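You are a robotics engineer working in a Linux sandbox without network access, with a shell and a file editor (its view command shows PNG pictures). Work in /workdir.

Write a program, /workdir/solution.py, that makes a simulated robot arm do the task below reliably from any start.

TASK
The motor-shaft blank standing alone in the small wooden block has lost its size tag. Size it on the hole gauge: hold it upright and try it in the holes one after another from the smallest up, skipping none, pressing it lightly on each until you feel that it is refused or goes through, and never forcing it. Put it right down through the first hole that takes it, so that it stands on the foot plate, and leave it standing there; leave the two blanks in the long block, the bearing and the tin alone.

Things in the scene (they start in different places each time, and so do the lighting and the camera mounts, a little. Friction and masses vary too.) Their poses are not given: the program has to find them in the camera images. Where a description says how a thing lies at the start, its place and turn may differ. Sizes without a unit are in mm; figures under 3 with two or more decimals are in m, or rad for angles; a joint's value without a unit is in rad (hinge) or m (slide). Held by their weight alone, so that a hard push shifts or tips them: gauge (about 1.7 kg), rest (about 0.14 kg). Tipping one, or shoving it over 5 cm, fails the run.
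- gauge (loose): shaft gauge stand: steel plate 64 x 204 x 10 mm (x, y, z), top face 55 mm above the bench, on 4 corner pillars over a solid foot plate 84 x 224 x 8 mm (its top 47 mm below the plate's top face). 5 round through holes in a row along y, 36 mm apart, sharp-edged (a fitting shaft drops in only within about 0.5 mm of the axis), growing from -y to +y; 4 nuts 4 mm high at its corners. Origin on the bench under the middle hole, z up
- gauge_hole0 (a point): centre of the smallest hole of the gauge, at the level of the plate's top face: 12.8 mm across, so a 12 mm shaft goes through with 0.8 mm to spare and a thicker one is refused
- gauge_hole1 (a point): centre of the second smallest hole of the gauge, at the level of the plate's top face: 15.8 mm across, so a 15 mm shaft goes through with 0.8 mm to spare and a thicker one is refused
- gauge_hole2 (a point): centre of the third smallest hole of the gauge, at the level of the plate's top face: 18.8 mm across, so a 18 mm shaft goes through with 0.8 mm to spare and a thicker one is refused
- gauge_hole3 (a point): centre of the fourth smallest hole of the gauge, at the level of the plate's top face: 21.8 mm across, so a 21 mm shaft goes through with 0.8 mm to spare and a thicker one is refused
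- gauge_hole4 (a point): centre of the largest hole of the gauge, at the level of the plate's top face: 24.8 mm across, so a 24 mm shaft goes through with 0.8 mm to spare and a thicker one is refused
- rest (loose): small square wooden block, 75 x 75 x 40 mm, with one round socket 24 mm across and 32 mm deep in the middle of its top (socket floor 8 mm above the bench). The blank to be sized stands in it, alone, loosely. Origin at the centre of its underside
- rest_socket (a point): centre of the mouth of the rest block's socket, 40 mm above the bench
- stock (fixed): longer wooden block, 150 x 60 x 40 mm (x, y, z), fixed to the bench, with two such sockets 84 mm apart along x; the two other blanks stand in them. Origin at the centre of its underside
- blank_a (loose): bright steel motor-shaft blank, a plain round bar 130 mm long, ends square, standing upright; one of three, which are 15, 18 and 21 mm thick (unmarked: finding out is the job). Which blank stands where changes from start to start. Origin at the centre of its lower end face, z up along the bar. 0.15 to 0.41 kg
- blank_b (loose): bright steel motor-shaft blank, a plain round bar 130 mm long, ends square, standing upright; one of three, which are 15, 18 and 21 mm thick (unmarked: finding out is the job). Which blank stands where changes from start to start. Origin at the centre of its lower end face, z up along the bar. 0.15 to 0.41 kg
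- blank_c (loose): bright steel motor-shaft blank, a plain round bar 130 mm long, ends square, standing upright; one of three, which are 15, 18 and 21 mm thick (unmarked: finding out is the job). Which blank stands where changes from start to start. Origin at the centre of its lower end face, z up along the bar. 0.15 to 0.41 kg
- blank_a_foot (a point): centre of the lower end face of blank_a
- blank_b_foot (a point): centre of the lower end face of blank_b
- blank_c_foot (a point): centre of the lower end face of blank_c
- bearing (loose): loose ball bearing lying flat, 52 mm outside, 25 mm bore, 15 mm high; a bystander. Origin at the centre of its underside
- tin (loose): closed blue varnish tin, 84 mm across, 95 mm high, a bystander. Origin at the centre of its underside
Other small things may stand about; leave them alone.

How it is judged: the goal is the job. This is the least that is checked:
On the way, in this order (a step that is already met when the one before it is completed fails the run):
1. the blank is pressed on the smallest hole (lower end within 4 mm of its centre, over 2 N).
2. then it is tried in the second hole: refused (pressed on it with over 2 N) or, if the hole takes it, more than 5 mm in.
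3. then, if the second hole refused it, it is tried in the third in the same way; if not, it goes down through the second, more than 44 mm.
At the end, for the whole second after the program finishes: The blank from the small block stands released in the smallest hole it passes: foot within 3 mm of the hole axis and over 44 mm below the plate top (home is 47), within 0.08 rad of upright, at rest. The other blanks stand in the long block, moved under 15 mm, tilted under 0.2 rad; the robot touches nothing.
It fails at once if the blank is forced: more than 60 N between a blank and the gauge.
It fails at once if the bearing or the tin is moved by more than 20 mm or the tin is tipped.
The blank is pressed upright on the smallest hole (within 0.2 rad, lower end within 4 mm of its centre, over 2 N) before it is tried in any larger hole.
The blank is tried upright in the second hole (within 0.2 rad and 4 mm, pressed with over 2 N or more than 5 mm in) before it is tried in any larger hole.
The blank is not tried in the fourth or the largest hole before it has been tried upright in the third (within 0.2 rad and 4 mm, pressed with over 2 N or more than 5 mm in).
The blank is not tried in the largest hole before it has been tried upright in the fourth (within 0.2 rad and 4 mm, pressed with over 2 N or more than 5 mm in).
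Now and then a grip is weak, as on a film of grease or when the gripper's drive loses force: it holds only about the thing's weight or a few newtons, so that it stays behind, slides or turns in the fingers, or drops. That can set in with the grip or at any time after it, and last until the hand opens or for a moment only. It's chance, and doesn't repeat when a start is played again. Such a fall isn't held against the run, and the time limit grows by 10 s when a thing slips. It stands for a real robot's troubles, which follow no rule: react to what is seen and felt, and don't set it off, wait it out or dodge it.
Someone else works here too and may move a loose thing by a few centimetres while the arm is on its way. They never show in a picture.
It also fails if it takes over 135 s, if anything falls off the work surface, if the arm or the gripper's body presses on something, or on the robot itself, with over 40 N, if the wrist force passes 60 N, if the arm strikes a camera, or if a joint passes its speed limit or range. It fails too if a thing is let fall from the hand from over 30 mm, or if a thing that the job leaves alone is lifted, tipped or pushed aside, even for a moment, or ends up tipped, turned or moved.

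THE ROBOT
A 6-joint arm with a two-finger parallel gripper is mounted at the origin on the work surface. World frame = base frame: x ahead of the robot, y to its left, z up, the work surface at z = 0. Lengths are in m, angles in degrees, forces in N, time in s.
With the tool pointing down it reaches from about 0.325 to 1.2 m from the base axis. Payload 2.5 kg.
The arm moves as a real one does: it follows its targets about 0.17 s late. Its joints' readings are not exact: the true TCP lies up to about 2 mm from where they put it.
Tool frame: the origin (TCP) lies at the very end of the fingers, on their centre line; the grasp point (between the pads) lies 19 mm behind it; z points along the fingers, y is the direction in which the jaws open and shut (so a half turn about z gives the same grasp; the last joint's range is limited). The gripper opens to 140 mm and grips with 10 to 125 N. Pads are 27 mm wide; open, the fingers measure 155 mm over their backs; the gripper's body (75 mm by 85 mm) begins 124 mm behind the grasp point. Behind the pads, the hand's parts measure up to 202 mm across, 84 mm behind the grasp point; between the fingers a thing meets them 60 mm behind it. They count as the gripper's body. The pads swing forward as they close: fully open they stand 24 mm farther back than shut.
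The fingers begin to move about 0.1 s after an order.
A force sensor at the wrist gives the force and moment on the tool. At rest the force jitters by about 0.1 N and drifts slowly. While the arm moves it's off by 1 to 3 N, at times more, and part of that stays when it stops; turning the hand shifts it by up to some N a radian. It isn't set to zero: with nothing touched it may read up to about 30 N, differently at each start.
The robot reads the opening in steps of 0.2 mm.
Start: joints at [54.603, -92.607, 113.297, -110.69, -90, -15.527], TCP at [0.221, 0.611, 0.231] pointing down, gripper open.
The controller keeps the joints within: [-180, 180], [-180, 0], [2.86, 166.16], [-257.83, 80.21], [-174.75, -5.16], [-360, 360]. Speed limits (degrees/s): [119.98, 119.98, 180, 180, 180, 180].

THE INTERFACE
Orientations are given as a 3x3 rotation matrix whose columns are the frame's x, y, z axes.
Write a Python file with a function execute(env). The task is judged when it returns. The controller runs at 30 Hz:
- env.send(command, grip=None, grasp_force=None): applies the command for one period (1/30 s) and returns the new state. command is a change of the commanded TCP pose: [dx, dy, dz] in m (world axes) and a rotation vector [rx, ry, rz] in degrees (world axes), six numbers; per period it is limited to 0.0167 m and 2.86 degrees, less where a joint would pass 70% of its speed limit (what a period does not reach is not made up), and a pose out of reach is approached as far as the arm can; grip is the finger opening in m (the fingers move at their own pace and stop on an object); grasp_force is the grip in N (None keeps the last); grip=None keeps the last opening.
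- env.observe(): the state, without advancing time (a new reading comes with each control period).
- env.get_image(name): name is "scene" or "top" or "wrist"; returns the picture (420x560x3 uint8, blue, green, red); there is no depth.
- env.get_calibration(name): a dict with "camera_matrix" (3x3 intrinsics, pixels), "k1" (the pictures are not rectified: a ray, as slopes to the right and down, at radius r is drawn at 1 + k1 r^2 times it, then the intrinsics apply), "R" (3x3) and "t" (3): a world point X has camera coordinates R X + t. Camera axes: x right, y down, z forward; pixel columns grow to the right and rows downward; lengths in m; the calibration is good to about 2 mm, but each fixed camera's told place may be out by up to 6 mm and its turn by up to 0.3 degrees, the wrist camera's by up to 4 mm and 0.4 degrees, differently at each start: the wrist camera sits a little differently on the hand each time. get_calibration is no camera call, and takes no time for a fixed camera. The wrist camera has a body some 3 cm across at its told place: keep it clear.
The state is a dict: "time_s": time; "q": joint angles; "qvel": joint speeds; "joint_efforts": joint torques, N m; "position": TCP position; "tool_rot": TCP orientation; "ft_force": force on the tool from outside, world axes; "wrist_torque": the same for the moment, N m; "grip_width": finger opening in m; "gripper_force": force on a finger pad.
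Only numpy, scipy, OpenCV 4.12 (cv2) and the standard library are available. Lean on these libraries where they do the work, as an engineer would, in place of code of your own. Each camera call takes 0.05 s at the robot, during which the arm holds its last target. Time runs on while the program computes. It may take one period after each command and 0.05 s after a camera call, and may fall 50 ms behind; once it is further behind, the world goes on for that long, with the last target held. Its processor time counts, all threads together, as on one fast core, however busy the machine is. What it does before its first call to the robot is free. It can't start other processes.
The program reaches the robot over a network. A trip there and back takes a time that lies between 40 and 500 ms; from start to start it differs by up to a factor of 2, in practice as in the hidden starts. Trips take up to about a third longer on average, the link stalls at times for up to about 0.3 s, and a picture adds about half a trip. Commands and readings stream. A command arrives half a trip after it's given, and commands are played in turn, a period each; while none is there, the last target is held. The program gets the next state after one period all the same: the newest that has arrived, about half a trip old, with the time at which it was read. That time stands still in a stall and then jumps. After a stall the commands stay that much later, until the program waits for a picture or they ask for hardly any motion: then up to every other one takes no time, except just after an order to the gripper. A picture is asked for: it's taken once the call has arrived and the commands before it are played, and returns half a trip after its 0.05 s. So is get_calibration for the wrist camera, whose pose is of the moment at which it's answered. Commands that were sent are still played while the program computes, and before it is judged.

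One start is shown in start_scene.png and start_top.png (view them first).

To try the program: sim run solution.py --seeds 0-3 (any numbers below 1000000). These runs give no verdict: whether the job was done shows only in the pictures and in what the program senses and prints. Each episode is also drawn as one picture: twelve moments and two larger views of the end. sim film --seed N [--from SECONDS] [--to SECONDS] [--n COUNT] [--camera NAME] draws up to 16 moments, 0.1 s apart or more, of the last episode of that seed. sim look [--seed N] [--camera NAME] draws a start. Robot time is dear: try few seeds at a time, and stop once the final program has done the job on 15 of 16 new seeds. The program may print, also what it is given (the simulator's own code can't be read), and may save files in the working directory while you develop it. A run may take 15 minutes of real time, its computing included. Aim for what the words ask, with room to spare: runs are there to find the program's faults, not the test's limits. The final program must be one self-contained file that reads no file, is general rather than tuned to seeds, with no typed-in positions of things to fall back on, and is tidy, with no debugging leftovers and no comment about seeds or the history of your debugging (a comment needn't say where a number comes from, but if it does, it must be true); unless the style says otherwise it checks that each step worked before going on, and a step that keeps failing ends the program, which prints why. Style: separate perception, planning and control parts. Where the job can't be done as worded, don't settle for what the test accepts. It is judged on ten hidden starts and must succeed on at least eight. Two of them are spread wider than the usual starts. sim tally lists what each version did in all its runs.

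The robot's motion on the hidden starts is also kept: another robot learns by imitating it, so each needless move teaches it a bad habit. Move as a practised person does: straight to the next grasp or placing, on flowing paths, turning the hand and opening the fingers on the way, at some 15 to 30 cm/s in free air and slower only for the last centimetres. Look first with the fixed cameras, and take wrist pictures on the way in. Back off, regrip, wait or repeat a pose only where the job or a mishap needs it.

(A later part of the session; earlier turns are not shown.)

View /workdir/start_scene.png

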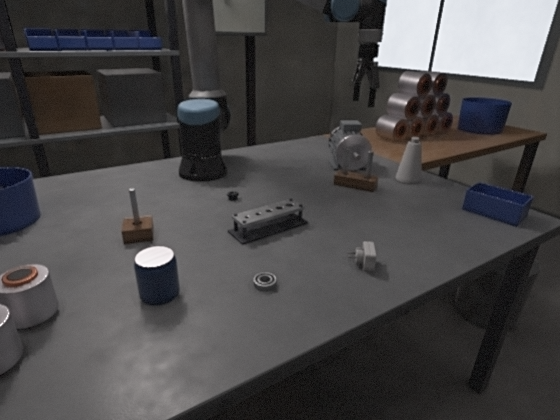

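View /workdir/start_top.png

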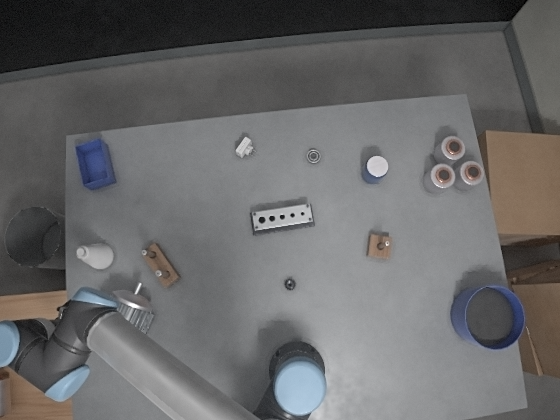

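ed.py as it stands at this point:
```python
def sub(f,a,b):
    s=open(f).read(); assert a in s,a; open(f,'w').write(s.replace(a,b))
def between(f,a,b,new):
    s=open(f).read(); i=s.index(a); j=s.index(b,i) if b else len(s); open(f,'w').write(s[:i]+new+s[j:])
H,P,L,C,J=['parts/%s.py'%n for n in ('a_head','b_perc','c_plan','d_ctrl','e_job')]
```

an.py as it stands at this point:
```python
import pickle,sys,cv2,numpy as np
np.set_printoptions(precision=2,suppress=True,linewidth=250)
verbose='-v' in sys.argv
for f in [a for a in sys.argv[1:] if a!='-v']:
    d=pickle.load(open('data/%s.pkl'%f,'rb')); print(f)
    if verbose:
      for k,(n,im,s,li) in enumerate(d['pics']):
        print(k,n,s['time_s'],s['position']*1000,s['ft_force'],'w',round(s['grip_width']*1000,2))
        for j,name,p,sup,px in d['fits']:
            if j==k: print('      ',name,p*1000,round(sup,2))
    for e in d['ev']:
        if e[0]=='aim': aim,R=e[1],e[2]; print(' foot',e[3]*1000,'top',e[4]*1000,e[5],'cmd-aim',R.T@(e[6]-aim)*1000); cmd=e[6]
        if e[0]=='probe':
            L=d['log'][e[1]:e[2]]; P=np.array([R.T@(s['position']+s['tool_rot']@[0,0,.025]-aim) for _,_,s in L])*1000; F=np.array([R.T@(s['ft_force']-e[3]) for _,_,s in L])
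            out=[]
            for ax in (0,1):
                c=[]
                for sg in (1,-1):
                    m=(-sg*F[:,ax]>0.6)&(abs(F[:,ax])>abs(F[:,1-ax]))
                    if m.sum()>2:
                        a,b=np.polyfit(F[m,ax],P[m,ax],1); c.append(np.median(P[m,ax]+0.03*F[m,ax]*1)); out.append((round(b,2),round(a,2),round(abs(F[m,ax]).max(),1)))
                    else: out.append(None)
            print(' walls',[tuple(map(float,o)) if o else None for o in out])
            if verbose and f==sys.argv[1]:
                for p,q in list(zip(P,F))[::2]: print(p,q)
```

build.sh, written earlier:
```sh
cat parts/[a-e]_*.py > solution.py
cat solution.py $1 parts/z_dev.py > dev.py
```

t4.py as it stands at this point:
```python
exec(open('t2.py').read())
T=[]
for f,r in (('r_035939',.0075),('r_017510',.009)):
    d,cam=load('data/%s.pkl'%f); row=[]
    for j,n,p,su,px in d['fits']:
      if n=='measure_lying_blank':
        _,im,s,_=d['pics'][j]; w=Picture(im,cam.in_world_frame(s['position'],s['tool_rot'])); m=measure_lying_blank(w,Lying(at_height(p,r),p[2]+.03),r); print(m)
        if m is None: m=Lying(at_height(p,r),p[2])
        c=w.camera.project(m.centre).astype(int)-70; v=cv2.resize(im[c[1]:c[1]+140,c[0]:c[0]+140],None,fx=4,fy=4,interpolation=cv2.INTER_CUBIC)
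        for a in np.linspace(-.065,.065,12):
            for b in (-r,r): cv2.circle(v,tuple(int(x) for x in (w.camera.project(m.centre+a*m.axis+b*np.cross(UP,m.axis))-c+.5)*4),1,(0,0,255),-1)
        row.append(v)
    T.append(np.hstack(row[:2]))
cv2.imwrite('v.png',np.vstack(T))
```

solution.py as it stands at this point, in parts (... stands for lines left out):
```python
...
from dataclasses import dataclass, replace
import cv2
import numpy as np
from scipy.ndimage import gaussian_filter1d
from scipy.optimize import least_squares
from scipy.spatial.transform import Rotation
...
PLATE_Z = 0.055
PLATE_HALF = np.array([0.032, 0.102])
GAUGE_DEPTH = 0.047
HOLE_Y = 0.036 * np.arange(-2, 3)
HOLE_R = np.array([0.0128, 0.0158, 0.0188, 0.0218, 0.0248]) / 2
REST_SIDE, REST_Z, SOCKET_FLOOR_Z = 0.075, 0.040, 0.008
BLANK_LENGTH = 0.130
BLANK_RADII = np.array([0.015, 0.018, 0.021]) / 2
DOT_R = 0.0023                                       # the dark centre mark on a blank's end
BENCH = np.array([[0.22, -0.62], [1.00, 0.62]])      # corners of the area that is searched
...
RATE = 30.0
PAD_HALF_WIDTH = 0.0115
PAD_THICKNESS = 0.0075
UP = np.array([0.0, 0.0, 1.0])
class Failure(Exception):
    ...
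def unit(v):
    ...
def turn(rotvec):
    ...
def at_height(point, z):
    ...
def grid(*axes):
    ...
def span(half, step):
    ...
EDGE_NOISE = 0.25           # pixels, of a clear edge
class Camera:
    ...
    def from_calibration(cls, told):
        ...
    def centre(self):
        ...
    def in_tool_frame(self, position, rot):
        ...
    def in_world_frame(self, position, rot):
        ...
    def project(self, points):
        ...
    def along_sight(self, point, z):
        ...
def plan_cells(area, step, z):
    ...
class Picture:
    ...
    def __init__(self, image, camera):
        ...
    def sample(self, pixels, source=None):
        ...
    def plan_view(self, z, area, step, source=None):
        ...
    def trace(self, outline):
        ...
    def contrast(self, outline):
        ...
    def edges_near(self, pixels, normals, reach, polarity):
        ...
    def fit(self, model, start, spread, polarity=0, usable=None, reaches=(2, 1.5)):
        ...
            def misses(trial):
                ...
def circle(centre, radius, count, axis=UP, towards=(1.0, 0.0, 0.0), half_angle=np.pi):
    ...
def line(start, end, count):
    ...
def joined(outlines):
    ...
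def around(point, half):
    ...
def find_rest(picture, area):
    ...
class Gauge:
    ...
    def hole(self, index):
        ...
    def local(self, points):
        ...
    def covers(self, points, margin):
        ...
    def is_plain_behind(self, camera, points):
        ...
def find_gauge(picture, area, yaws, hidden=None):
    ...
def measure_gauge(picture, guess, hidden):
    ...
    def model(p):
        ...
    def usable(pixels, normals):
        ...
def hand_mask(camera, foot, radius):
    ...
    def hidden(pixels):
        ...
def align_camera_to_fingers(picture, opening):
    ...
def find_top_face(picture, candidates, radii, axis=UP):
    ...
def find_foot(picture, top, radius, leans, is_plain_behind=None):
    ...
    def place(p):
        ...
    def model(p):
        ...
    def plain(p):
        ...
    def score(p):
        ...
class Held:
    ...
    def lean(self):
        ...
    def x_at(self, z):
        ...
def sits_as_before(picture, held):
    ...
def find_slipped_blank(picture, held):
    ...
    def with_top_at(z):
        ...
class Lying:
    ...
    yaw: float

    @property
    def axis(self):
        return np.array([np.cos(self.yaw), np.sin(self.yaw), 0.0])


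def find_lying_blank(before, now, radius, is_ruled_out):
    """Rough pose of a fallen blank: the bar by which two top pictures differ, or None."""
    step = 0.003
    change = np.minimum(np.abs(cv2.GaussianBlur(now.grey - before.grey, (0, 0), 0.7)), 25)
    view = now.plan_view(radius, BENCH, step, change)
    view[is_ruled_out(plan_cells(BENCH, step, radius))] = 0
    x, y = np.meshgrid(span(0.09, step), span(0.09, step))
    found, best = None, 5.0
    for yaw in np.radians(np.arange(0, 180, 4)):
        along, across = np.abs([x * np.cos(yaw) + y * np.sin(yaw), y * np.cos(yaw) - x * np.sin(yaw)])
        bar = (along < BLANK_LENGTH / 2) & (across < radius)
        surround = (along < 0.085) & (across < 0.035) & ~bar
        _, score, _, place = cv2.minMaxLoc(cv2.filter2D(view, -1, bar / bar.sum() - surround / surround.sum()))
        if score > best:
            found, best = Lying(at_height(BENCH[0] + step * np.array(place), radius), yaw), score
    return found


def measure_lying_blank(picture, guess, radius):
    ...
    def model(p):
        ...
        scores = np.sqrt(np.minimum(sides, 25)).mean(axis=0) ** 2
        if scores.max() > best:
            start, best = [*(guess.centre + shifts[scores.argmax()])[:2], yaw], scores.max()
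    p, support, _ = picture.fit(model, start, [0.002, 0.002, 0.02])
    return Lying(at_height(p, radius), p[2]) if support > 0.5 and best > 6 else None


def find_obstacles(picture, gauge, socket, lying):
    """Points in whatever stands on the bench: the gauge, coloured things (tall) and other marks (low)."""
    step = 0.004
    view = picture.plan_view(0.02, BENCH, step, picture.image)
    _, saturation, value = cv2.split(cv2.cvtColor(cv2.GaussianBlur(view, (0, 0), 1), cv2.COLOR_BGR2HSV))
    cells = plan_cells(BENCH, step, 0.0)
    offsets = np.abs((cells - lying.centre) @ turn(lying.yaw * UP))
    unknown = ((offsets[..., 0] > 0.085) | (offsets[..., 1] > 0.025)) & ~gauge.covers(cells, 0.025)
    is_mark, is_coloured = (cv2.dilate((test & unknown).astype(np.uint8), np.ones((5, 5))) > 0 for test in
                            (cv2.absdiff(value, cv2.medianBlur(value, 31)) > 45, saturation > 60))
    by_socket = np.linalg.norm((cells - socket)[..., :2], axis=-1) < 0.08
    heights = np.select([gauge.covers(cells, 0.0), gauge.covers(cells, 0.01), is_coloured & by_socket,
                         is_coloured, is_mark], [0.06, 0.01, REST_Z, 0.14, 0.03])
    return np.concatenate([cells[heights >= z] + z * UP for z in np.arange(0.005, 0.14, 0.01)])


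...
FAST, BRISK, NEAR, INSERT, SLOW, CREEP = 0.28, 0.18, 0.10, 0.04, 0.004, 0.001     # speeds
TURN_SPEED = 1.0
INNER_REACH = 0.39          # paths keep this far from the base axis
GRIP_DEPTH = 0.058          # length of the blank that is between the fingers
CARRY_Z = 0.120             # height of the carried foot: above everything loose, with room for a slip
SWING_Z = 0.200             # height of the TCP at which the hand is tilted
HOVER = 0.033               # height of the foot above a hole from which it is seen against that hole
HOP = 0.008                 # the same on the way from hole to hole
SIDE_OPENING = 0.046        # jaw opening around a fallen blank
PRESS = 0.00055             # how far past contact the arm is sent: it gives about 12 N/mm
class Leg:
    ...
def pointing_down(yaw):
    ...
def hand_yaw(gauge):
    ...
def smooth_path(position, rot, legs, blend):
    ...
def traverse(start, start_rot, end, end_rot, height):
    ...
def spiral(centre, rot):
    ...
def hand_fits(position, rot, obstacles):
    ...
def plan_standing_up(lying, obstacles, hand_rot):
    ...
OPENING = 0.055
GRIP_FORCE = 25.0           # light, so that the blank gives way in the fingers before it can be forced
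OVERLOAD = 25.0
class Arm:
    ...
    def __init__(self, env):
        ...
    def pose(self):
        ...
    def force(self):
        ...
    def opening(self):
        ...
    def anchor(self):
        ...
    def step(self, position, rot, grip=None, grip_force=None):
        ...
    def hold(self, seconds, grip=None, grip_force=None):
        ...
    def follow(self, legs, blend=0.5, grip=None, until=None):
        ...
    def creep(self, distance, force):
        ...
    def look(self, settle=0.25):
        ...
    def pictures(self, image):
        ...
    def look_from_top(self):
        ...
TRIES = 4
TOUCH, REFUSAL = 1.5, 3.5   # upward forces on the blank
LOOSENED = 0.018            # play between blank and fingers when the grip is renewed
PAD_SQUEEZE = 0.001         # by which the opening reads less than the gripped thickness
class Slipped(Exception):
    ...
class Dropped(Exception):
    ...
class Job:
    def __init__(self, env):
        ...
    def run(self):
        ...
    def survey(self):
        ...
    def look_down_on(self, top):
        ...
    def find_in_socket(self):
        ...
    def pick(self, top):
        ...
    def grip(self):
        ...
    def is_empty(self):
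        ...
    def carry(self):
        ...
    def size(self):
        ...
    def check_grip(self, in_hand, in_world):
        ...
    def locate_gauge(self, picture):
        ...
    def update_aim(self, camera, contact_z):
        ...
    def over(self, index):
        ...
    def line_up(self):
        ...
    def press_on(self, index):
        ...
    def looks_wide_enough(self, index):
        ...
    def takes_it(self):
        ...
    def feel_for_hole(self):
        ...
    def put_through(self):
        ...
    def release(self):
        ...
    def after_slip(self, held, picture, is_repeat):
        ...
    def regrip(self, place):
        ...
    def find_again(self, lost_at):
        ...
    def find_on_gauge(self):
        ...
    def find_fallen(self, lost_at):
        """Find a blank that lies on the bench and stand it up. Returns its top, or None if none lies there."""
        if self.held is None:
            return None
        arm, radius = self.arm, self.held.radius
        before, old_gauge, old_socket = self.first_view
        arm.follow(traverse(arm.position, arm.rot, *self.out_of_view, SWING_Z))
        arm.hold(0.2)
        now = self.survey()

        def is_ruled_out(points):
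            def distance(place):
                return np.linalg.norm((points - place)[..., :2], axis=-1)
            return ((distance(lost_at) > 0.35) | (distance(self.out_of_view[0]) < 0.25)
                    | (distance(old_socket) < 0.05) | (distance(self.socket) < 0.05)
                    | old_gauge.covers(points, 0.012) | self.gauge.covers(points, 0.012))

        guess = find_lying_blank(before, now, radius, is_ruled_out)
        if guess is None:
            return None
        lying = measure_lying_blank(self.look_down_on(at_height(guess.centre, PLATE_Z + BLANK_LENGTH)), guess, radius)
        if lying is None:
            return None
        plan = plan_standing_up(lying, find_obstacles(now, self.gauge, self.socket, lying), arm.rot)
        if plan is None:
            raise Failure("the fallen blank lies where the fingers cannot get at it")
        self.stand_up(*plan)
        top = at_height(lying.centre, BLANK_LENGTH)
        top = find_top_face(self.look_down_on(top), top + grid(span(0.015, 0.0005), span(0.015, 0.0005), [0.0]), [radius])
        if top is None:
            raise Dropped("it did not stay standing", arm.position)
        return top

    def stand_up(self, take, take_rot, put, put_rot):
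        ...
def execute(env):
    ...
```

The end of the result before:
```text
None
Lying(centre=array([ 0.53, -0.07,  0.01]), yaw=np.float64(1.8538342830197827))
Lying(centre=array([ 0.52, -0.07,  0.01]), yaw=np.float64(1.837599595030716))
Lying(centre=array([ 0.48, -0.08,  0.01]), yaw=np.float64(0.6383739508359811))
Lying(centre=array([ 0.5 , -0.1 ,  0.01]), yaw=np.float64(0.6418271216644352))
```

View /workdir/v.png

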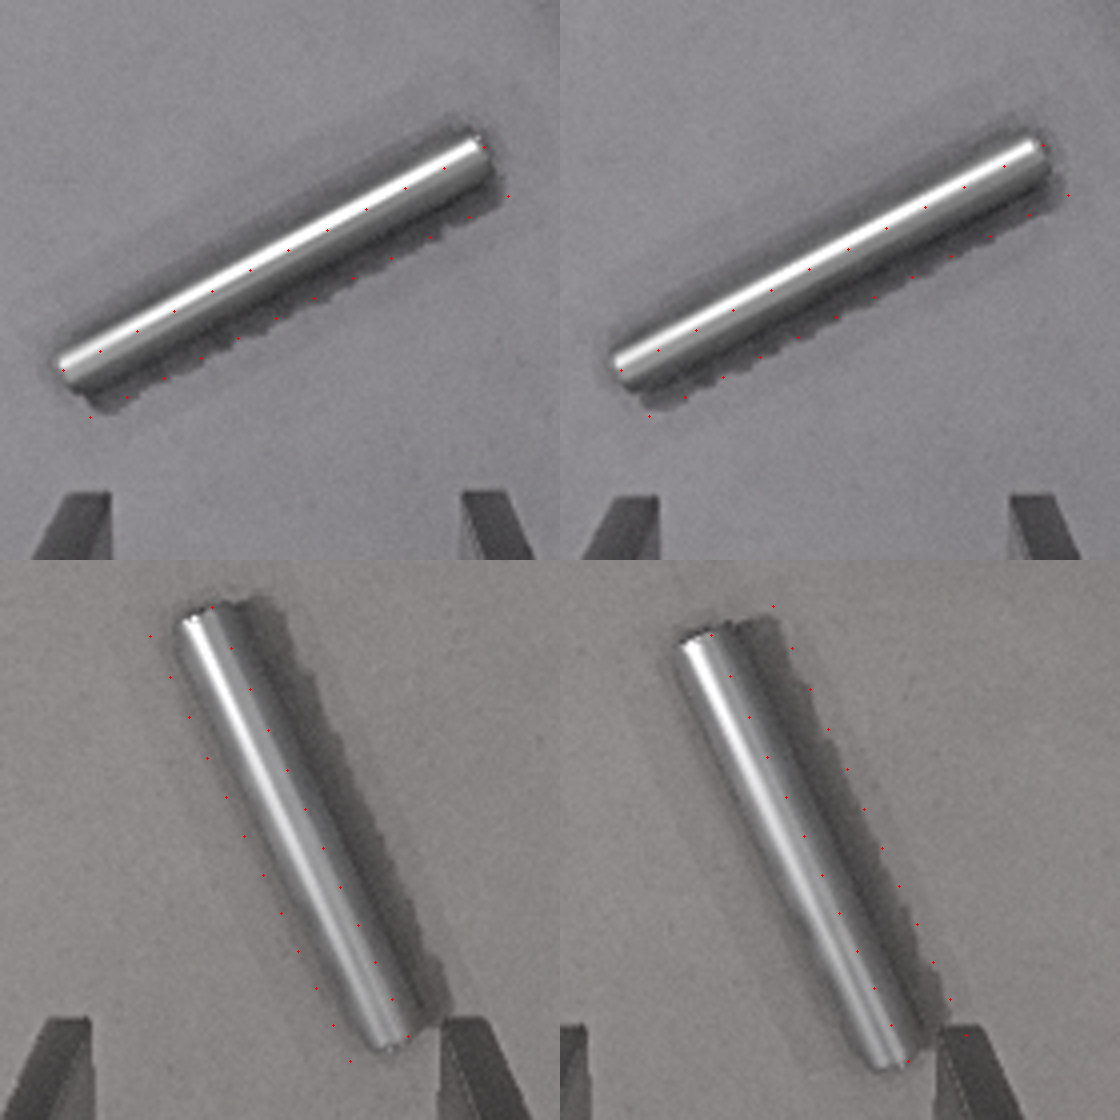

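```bash
cd /workdir; python3 - <<'E'
from ed import *
between(P,'def find_lying_blank','def find_obstacles','''def find_bar(view, area, step, yaws, radius, margin):
    """The lying blank that stands out most brightly from the margin around it in a plan view, or None."""
    x, y = np.meshgrid(span(0.09, step), span(0.09, step))
    found, best = None, 5.0
    for yaw in yaws:
        along, across = np.abs([x * np.cos(yaw) + y * np.sin(yaw), y * np.cos(yaw) - x * np.sin(yaw)])
        bar = (along < BLANK_LENGTH / 2) & (across < 0.8 * radius)
        surround = (along < BLANK_LENGTH / 2 + margin) & (across < radius + margin) & ~bar
        _, score, _, place = cv2.minMaxLoc(cv2.filter2D(view, -1, bar / bar.sum() - surround / surround.sum()))
        if score > best:
            found, best = Lying(at_height(area[0] + step * np.array(place), radius), yaw), score
    return found


def find_lying_blank(before, now, radius, is_ruled_out):
    """Rough pose of a fallen blank: the bar by which two top pictures differ, or None."""
    step = 0.003
    change = np.minimum(np.abs(cv2.GaussianBlur(now.grey - before.grey, (0, 0), 0.7)), 25)
    view = now.plan_view(radius, BENCH, step, change)
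    view[is_ruled_out(plan_cells(BENCH, step, radius))] = 0
    return find_bar(view, BENCH, step, np.radians(np.arange(0, 180, 4)), radius, 0.022)


def measure_lying_blank(picture, guess, radius, gauge):
    """Its pose from a wrist picture, in which it is a bright band between darker flanks, or None."""
    step, area = 0.001, around(guess.centre, 0.1)
    view = picture.plan_view(radius, area, step)
    bench = np.median(view)
    view[gauge.covers(picture.camera.along_sight(plan_cells(area, step, radius), PLATE_Z), 0.005)] = bench
    return find_bar(np.clip(view, 0.6 * bench, 1.2 * bench), area, step, guess.yaw + span(0.16, 0.02), radius, 0.003)


''')
sub(J,'''        lying = measure_lying_blank(self.look_down_on(at_height(guess.centre, PLATE_Z + BLANK_LENGTH)), guess, radius)
''','''        picture = self.look_down_on(at_height(guess.centre, PLATE_Z + BLANK_LENGTH) - 0.03 * self.down[:, 0])
        lying = measure_lying_blank(picture, guess, radius, self.gauge)
''')
E
sh build.sh parts/y_fault.py; sed -i 's/p\[2\]+.03),r)/p[2]+.03),r,Gauge(np.zeros(3),0.))/' t4.py; python3 t4.py
```

View /workdir/v.png

```text
Lying(centre=array([ 0.54, -0.07,  0.01]), yaw=np.float64(1.8612166140046669))
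Lying(centre=array([ 0.54, -0.07,  0.01]), yaw=np.float64(1.8559796142395033))
Lying(centre=array([ 0.53, -0.07,  0.01]), yaw=np.float64(1.8481877681344816))
Lying(centre=array([ 0.49, -0.08,  0.01]), yaw=np.float64(0.6487122122137359))
Lying(centre=array([ 0.5 , -0.09,  0.01]), yaw=np.float64(0.6489723146125173))
```

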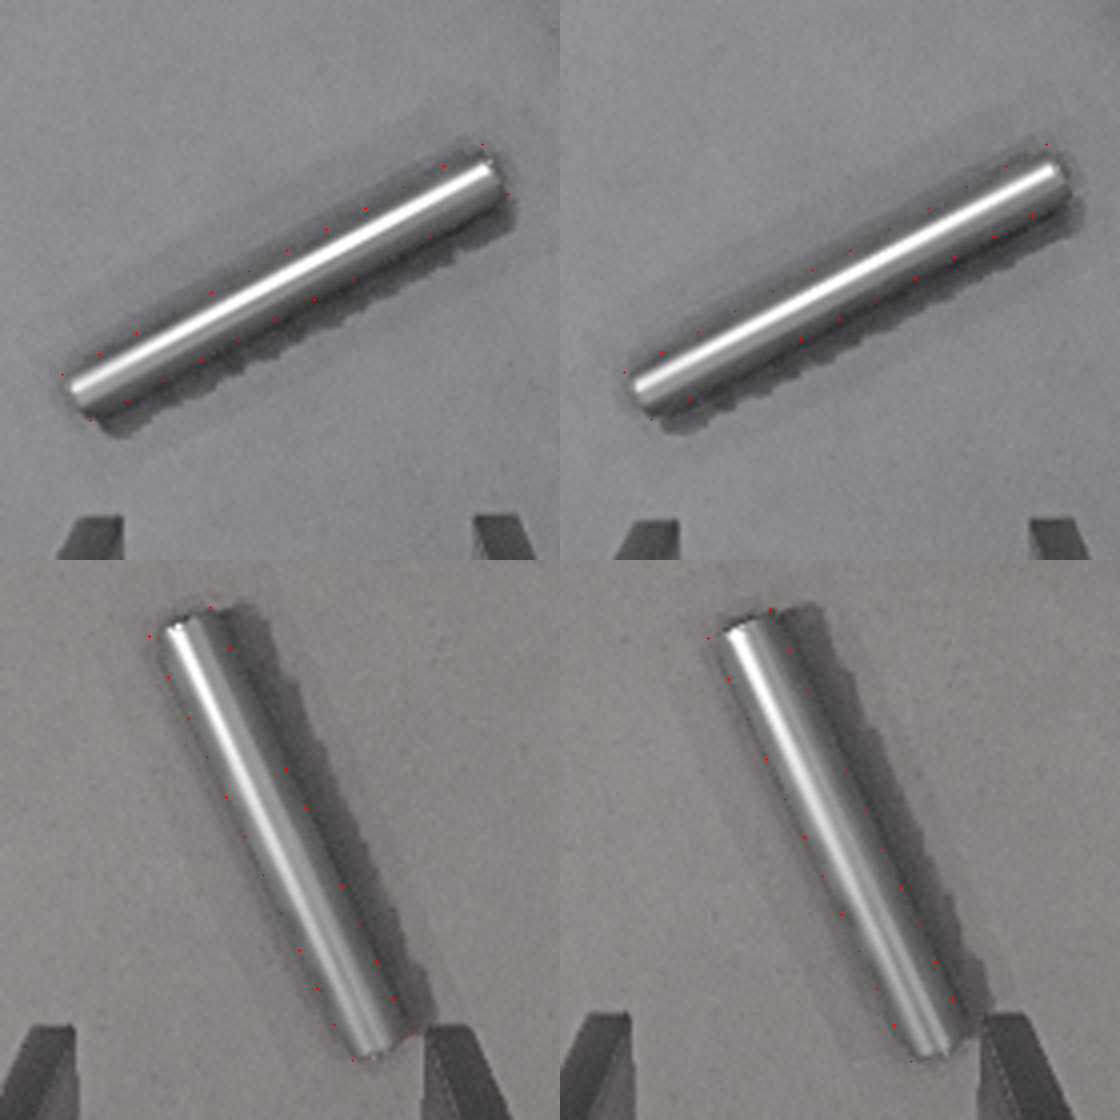

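```bash
cd /workdir; printf 'carry 0.5 12\nlift 0.5 60\narrive 0.5 3\nhop 0.3 999\ninsert 0.3 999\n' > faults.txt; for s in 9 12 13 14 15; do sim run dev.py --seeds $s | grep -v '^1 run'; done
```

```text
seed 9: ran (52.28 s, 1.91 s of it while the program computed)
  peaks (forces smoothed over 0.04 s; joint_speed as a share of its limit): {'wrist_N': 5.05, 'joint_speed': 0.38}; upsets: ['gauge was moved 22 mm at 10.3 s']
  printed:
    FAULT carry 0.5 12
    fault at 8.9833
    Lost the blank: it slid out of the fingers.
    Lost the blank: it did not stay standing.
    Stopped: the fallen blank lies where the fingers cannot get at it.
    r_017510
seed 9 drawn, picture: /workdir/pics/film_18_9.png
seed 12: ran (35.74 s, 1.15 s of it while the program computed)
  peaks (forces smoothed over 0.04 s; joint_speed as a share of its limit): {'wrist_N': 6.08, 'joint_speed': 0.37}
  printed:
    FAULT lift 0.5 60
    fault at 7.5917
    Lost the blank: it slid out of the fingers.
    foot [-0.6  -0.32 72.  ] 0.1044568253285089 True
    Hole 1: 6.7 N, 0.8 mm off its centre.
    Hole 2: 0.0 N, 0.3 mm off its centre.
    Done: the blank stands in the 15.8 mm hole.
    r_003150
seed 12 drawn, picture: /workdir/pics/film_19_12.png
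seed 13: ran (26.2 s, 0.69 s of it while the program computed)
  peaks (forces smoothed over 0.04 s; joint_speed as a share of its limit): {'wrist_N': 12.8, 'joint_speed': 0.31}; upsets: ['gauge was moved 32 mm at 9.4 s']
  printed:
    FAULT arrive 0.5 3
    fault at 9.475
    The blank slipped by 32 mm and turned by 0 degrees.
    foot [ 0.28  0.08 72.  ] 0.10047171009751732 True
    Hole 1: 6.0 N, 1.4 mm off its centre.
    Hole 2: 6.0 N, 0.4 mm off its centre.
    Hole 3: -0.1 N, 0.4 mm off its centre.
    Done: the blank stands in the 18.8 mm hole.
    r_014499
seed 13 drawn, picture: /workdir/pics/film_20_13.png
seed 14: ran (89.23 s, 2.18 s of it while the program computed)
  peaks (forces smoothed over 0.04 s; joint_speed as a share of its limit): {'wrist_N': 42.25, 'joint_speed': 0.46}
  printed:
    FAULT hop 0.3 999
    foot [-0.02 -0.2  72.  ] 0.22170195549939217 False
    foot [-0.05 -0.29 72.  ] 0.15650376661908272 True
    Hole 1: 7.2 N, 0.8 mm off its centre.
    fault at 15.4667
    The blank slipped by 14 mm and turned by 11 degrees.
    Lost the blank: the fingers did not close on it.
    Lost the blank: it did not stay standing.
    Stopped: the blank does not reach the bench.
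    r_012364
seed 14 drawn, picture: /workdir/pics/film_21_14.png
seed 15: ran (23.82 s, 0.56 s of it while the program computed)
  peaks (forces smoothed over 0.04 s; joint_speed as a share of its limit): {'wrist_N': 5.49, 'joint_speed': 0.36}
  printed:
    FAULT insert 0.3 999
    foot [-1.19 -0.58 72.  ] 0.1345350010179341 True
    Hole 1: 6.7 N, 1.4 mm off its centre.
    Hole 2: 7.0 N, 0.3 mm off its centre.
    Hole 3: 0.2 N, 0.1 mm off its centre.
    fault at 18.8917
    Done: the blank stands in the 18.8 mm hole.
    r_013505
seed 15 drawn, picture: /workdir/pics/film_22_15.png
```

```bash
cd /workdir; python3 an.py -v r_017510 r_012364 | cut -c1-150; python3 -c "
import pickle,cv2,numpy as np
T=[]
for f,ks in (('r_017510',(5,6,7)),('r_012364',(6,7,8))):
    d=pickle.load(open('data/%s.pkl'%f,'rb')); r=[]
    for k in ks:
        v=d['pics'][k][1].copy()
        for j,n,p,s,px in d['fits']:
            if j==k:
                for q in px[::2]: v[int(round(q[1])),int(round(q[0]))]=(0,0,255)
        r.append(v)
    T.append(np.hstack(r))
cv2.imwrite('v.png',np.vstack(T))"; sim film --seed 9 --from 27 --to 40 --n 12;  sim film --seed 14 --from 15 --to 24 --n 12 --camera wrist
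```

View /workdir/v.png

```text
r_017510
0 top 0.8333 [220.96 611.3  231.18] [-3.99 -2.67 -5.64] w 139.92
1 wrist 5.875 [ 452.1  -253.67  183.09] [-4.5  -3.26 -5.92] w 54.96
       align_camera_to_fingers [1.25 1.72 0.   0.07 0.07] 0.98
       find_top_face [ 458.7  -259.13    2.42    0.11    0.1 ] 1.0
2 wrist 7.95 [ 458.88 -259.37   80.13] [-5.2  -2.45 -1.68] w 17.18
       find_top_face [-1.25 -0.07  2.53  0.08  0.07] 1.0
3 top 15.1 [221.06 611.07 231.1 ] [-4.   -2.56 -5.78] w 54.96
4 wrist 19.6833 [ 493.89 -130.59  229.94] [-4.5  -3.41 -5.81] w 54.96
5 wrist 23.9167 [ 522.34 -115.44   11.88] [-5.61 -2.62 -0.91] w 14.43
6 wrist 29.225 [ 516.16 -119.58   60.91] [-4.1  -3.1  -8.22] w 14.43
7 wrist 41.1167 [ 502.4  -123.52  175.2 ] [-4.5  -3.35 -5.72] w 54.96
       find_top_face [ 523.77 -127.31    1.65    0.19    0.18] 0.83
8 top 45.8583 [220.94 611.16 231.1 ] [-4.1  -2.84 -5.69] w 54.96
9 wrist 50.6667 [ 496.83 -175.66  229.88] [-4.59 -3.32 -5.84] w 54.96
r_012364
0 top 0.7833 [220.92 611.3  231.21] [ 4.91  3.85 -2.07] w 139.92
1 wrist 5.5583 [ 406.47 -183.61  183.09] [ 4.9   3.79 -2.24] w 54.96
       align_camera_to_fingers [-0.78  0.78  0.    0.09  0.06] 0.88
       find_top_face [ 424.84 -189.29    2.36    0.1     0.08] 1.0
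2 wrist 7.625 [ 425.05 -189.46   80.17] [3.36 5.76 4.31] w 14.2
       find_top_face [-0.55  0.17  2.52  0.08  0.07] 1.0
3 wrist 10.5333 [526.35   5.84 159.77] [ 4.78  3.87 -3.96] w 14.2
       find_top_face [-0.51  0.16  2.48  0.1   0.09] 1.0
       measure_gauge [514.32  70.72  54.57 254.84  -0.17   0.07   0.04] 0.87
       find_foot [ 0.53 -0.37  0.22  0.15] 0.76
4 wrist 12.025 [533.     1.36 159.98] [ 4.7   4.   -4.08] w 14.2
       find_top_face [-0.55  0.11  2.5   0.09  0.08] 1.0
       measure_gauge [514.1   70.34  54.85 255.38  -0.22   0.07   0.05] 0.84
       find_foot [ 0.51 -0.46  0.1   0.16] 0.85
5 wrist 15.2833 [532.78   0.29 127.06] [3.29 4.45 3.17] w 14.2
       find_top_face [-0.44  0.09  2.48  0.09  0.08] 0.96
       measure_gauge [513.58  70.22  54.5  254.81  -0.15   0.08   0.05] 0.81
6 wrist 17.3 [526.72  33.6  130.55] [ 5.82 -1.21 38.3 ] w 15.57
       find_top_face [ 2.16 -0.68  2.44  0.09  0.08] 0.96
       find_top_face [ 2.17 -0.67  2.44  0.09  0.07] 0.96
       find_foot [21.48  0.01  0.16  0.25] 0.34
       measure_gauge [512.95  70.79  53.34 255.05  -0.11   0.09   0.05] 0.82
7 wrist 20.3083 [547.78  38.35 127.17] [ 4.76  3.89 -2.14] w 0.0
8 wrist 22.5667 [510.66  33.42 230.18] [ 4.82  3.99 -2.11] w 54.96
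       find_top_face [491.39 135.81   2.65   0.33   0.25] 0.54
       find_top_face [545.27  39.81   4.34   0.39   0.17] 0.42
9 top 26.2 [220.73 611.21 231.22] [ 4.98  3.86 -2.12] w 54.96
10 wrist 30.35 [580.48  70.57 229.99] [ 4.83  4.1  -2.32] w 54.96
11 wrist 34.5917 [647.03  66.05  11.87] [3.81 3.94 1.16] w 10.99
12 wrist 39.9 [641.24  64.71  60.86] [ 4.88  3.7  -3.8 ] w 10.99
13 wrist 53.9083 [625.38  61.52 175.31] [ 4.84  3.9  -2.26] w 54.96
       find_top_face [637.87  64.08   4.28   0.42   0.18] 0.46
14 top 58.2583 [220.91 611.13 231.01] [ 4.88  3.73 -2.19] w 54.96
15 wrist 62.275 [559.72  85.42 229.83] [ 4.93  3.98 -2.15] w 54.96
16 wrist 68.1667 [592.92  80.59  11.66] [ 4.75  3.66 -2.86] w 13.74
17 wrist 73.475 [597.54  77.25  60.8 ] [ 5.12  3.65 -3.77] w 13.74
picture: /workdir/pics/part_1_9.png
picture: /workdir/pics/part_2_14.png
```

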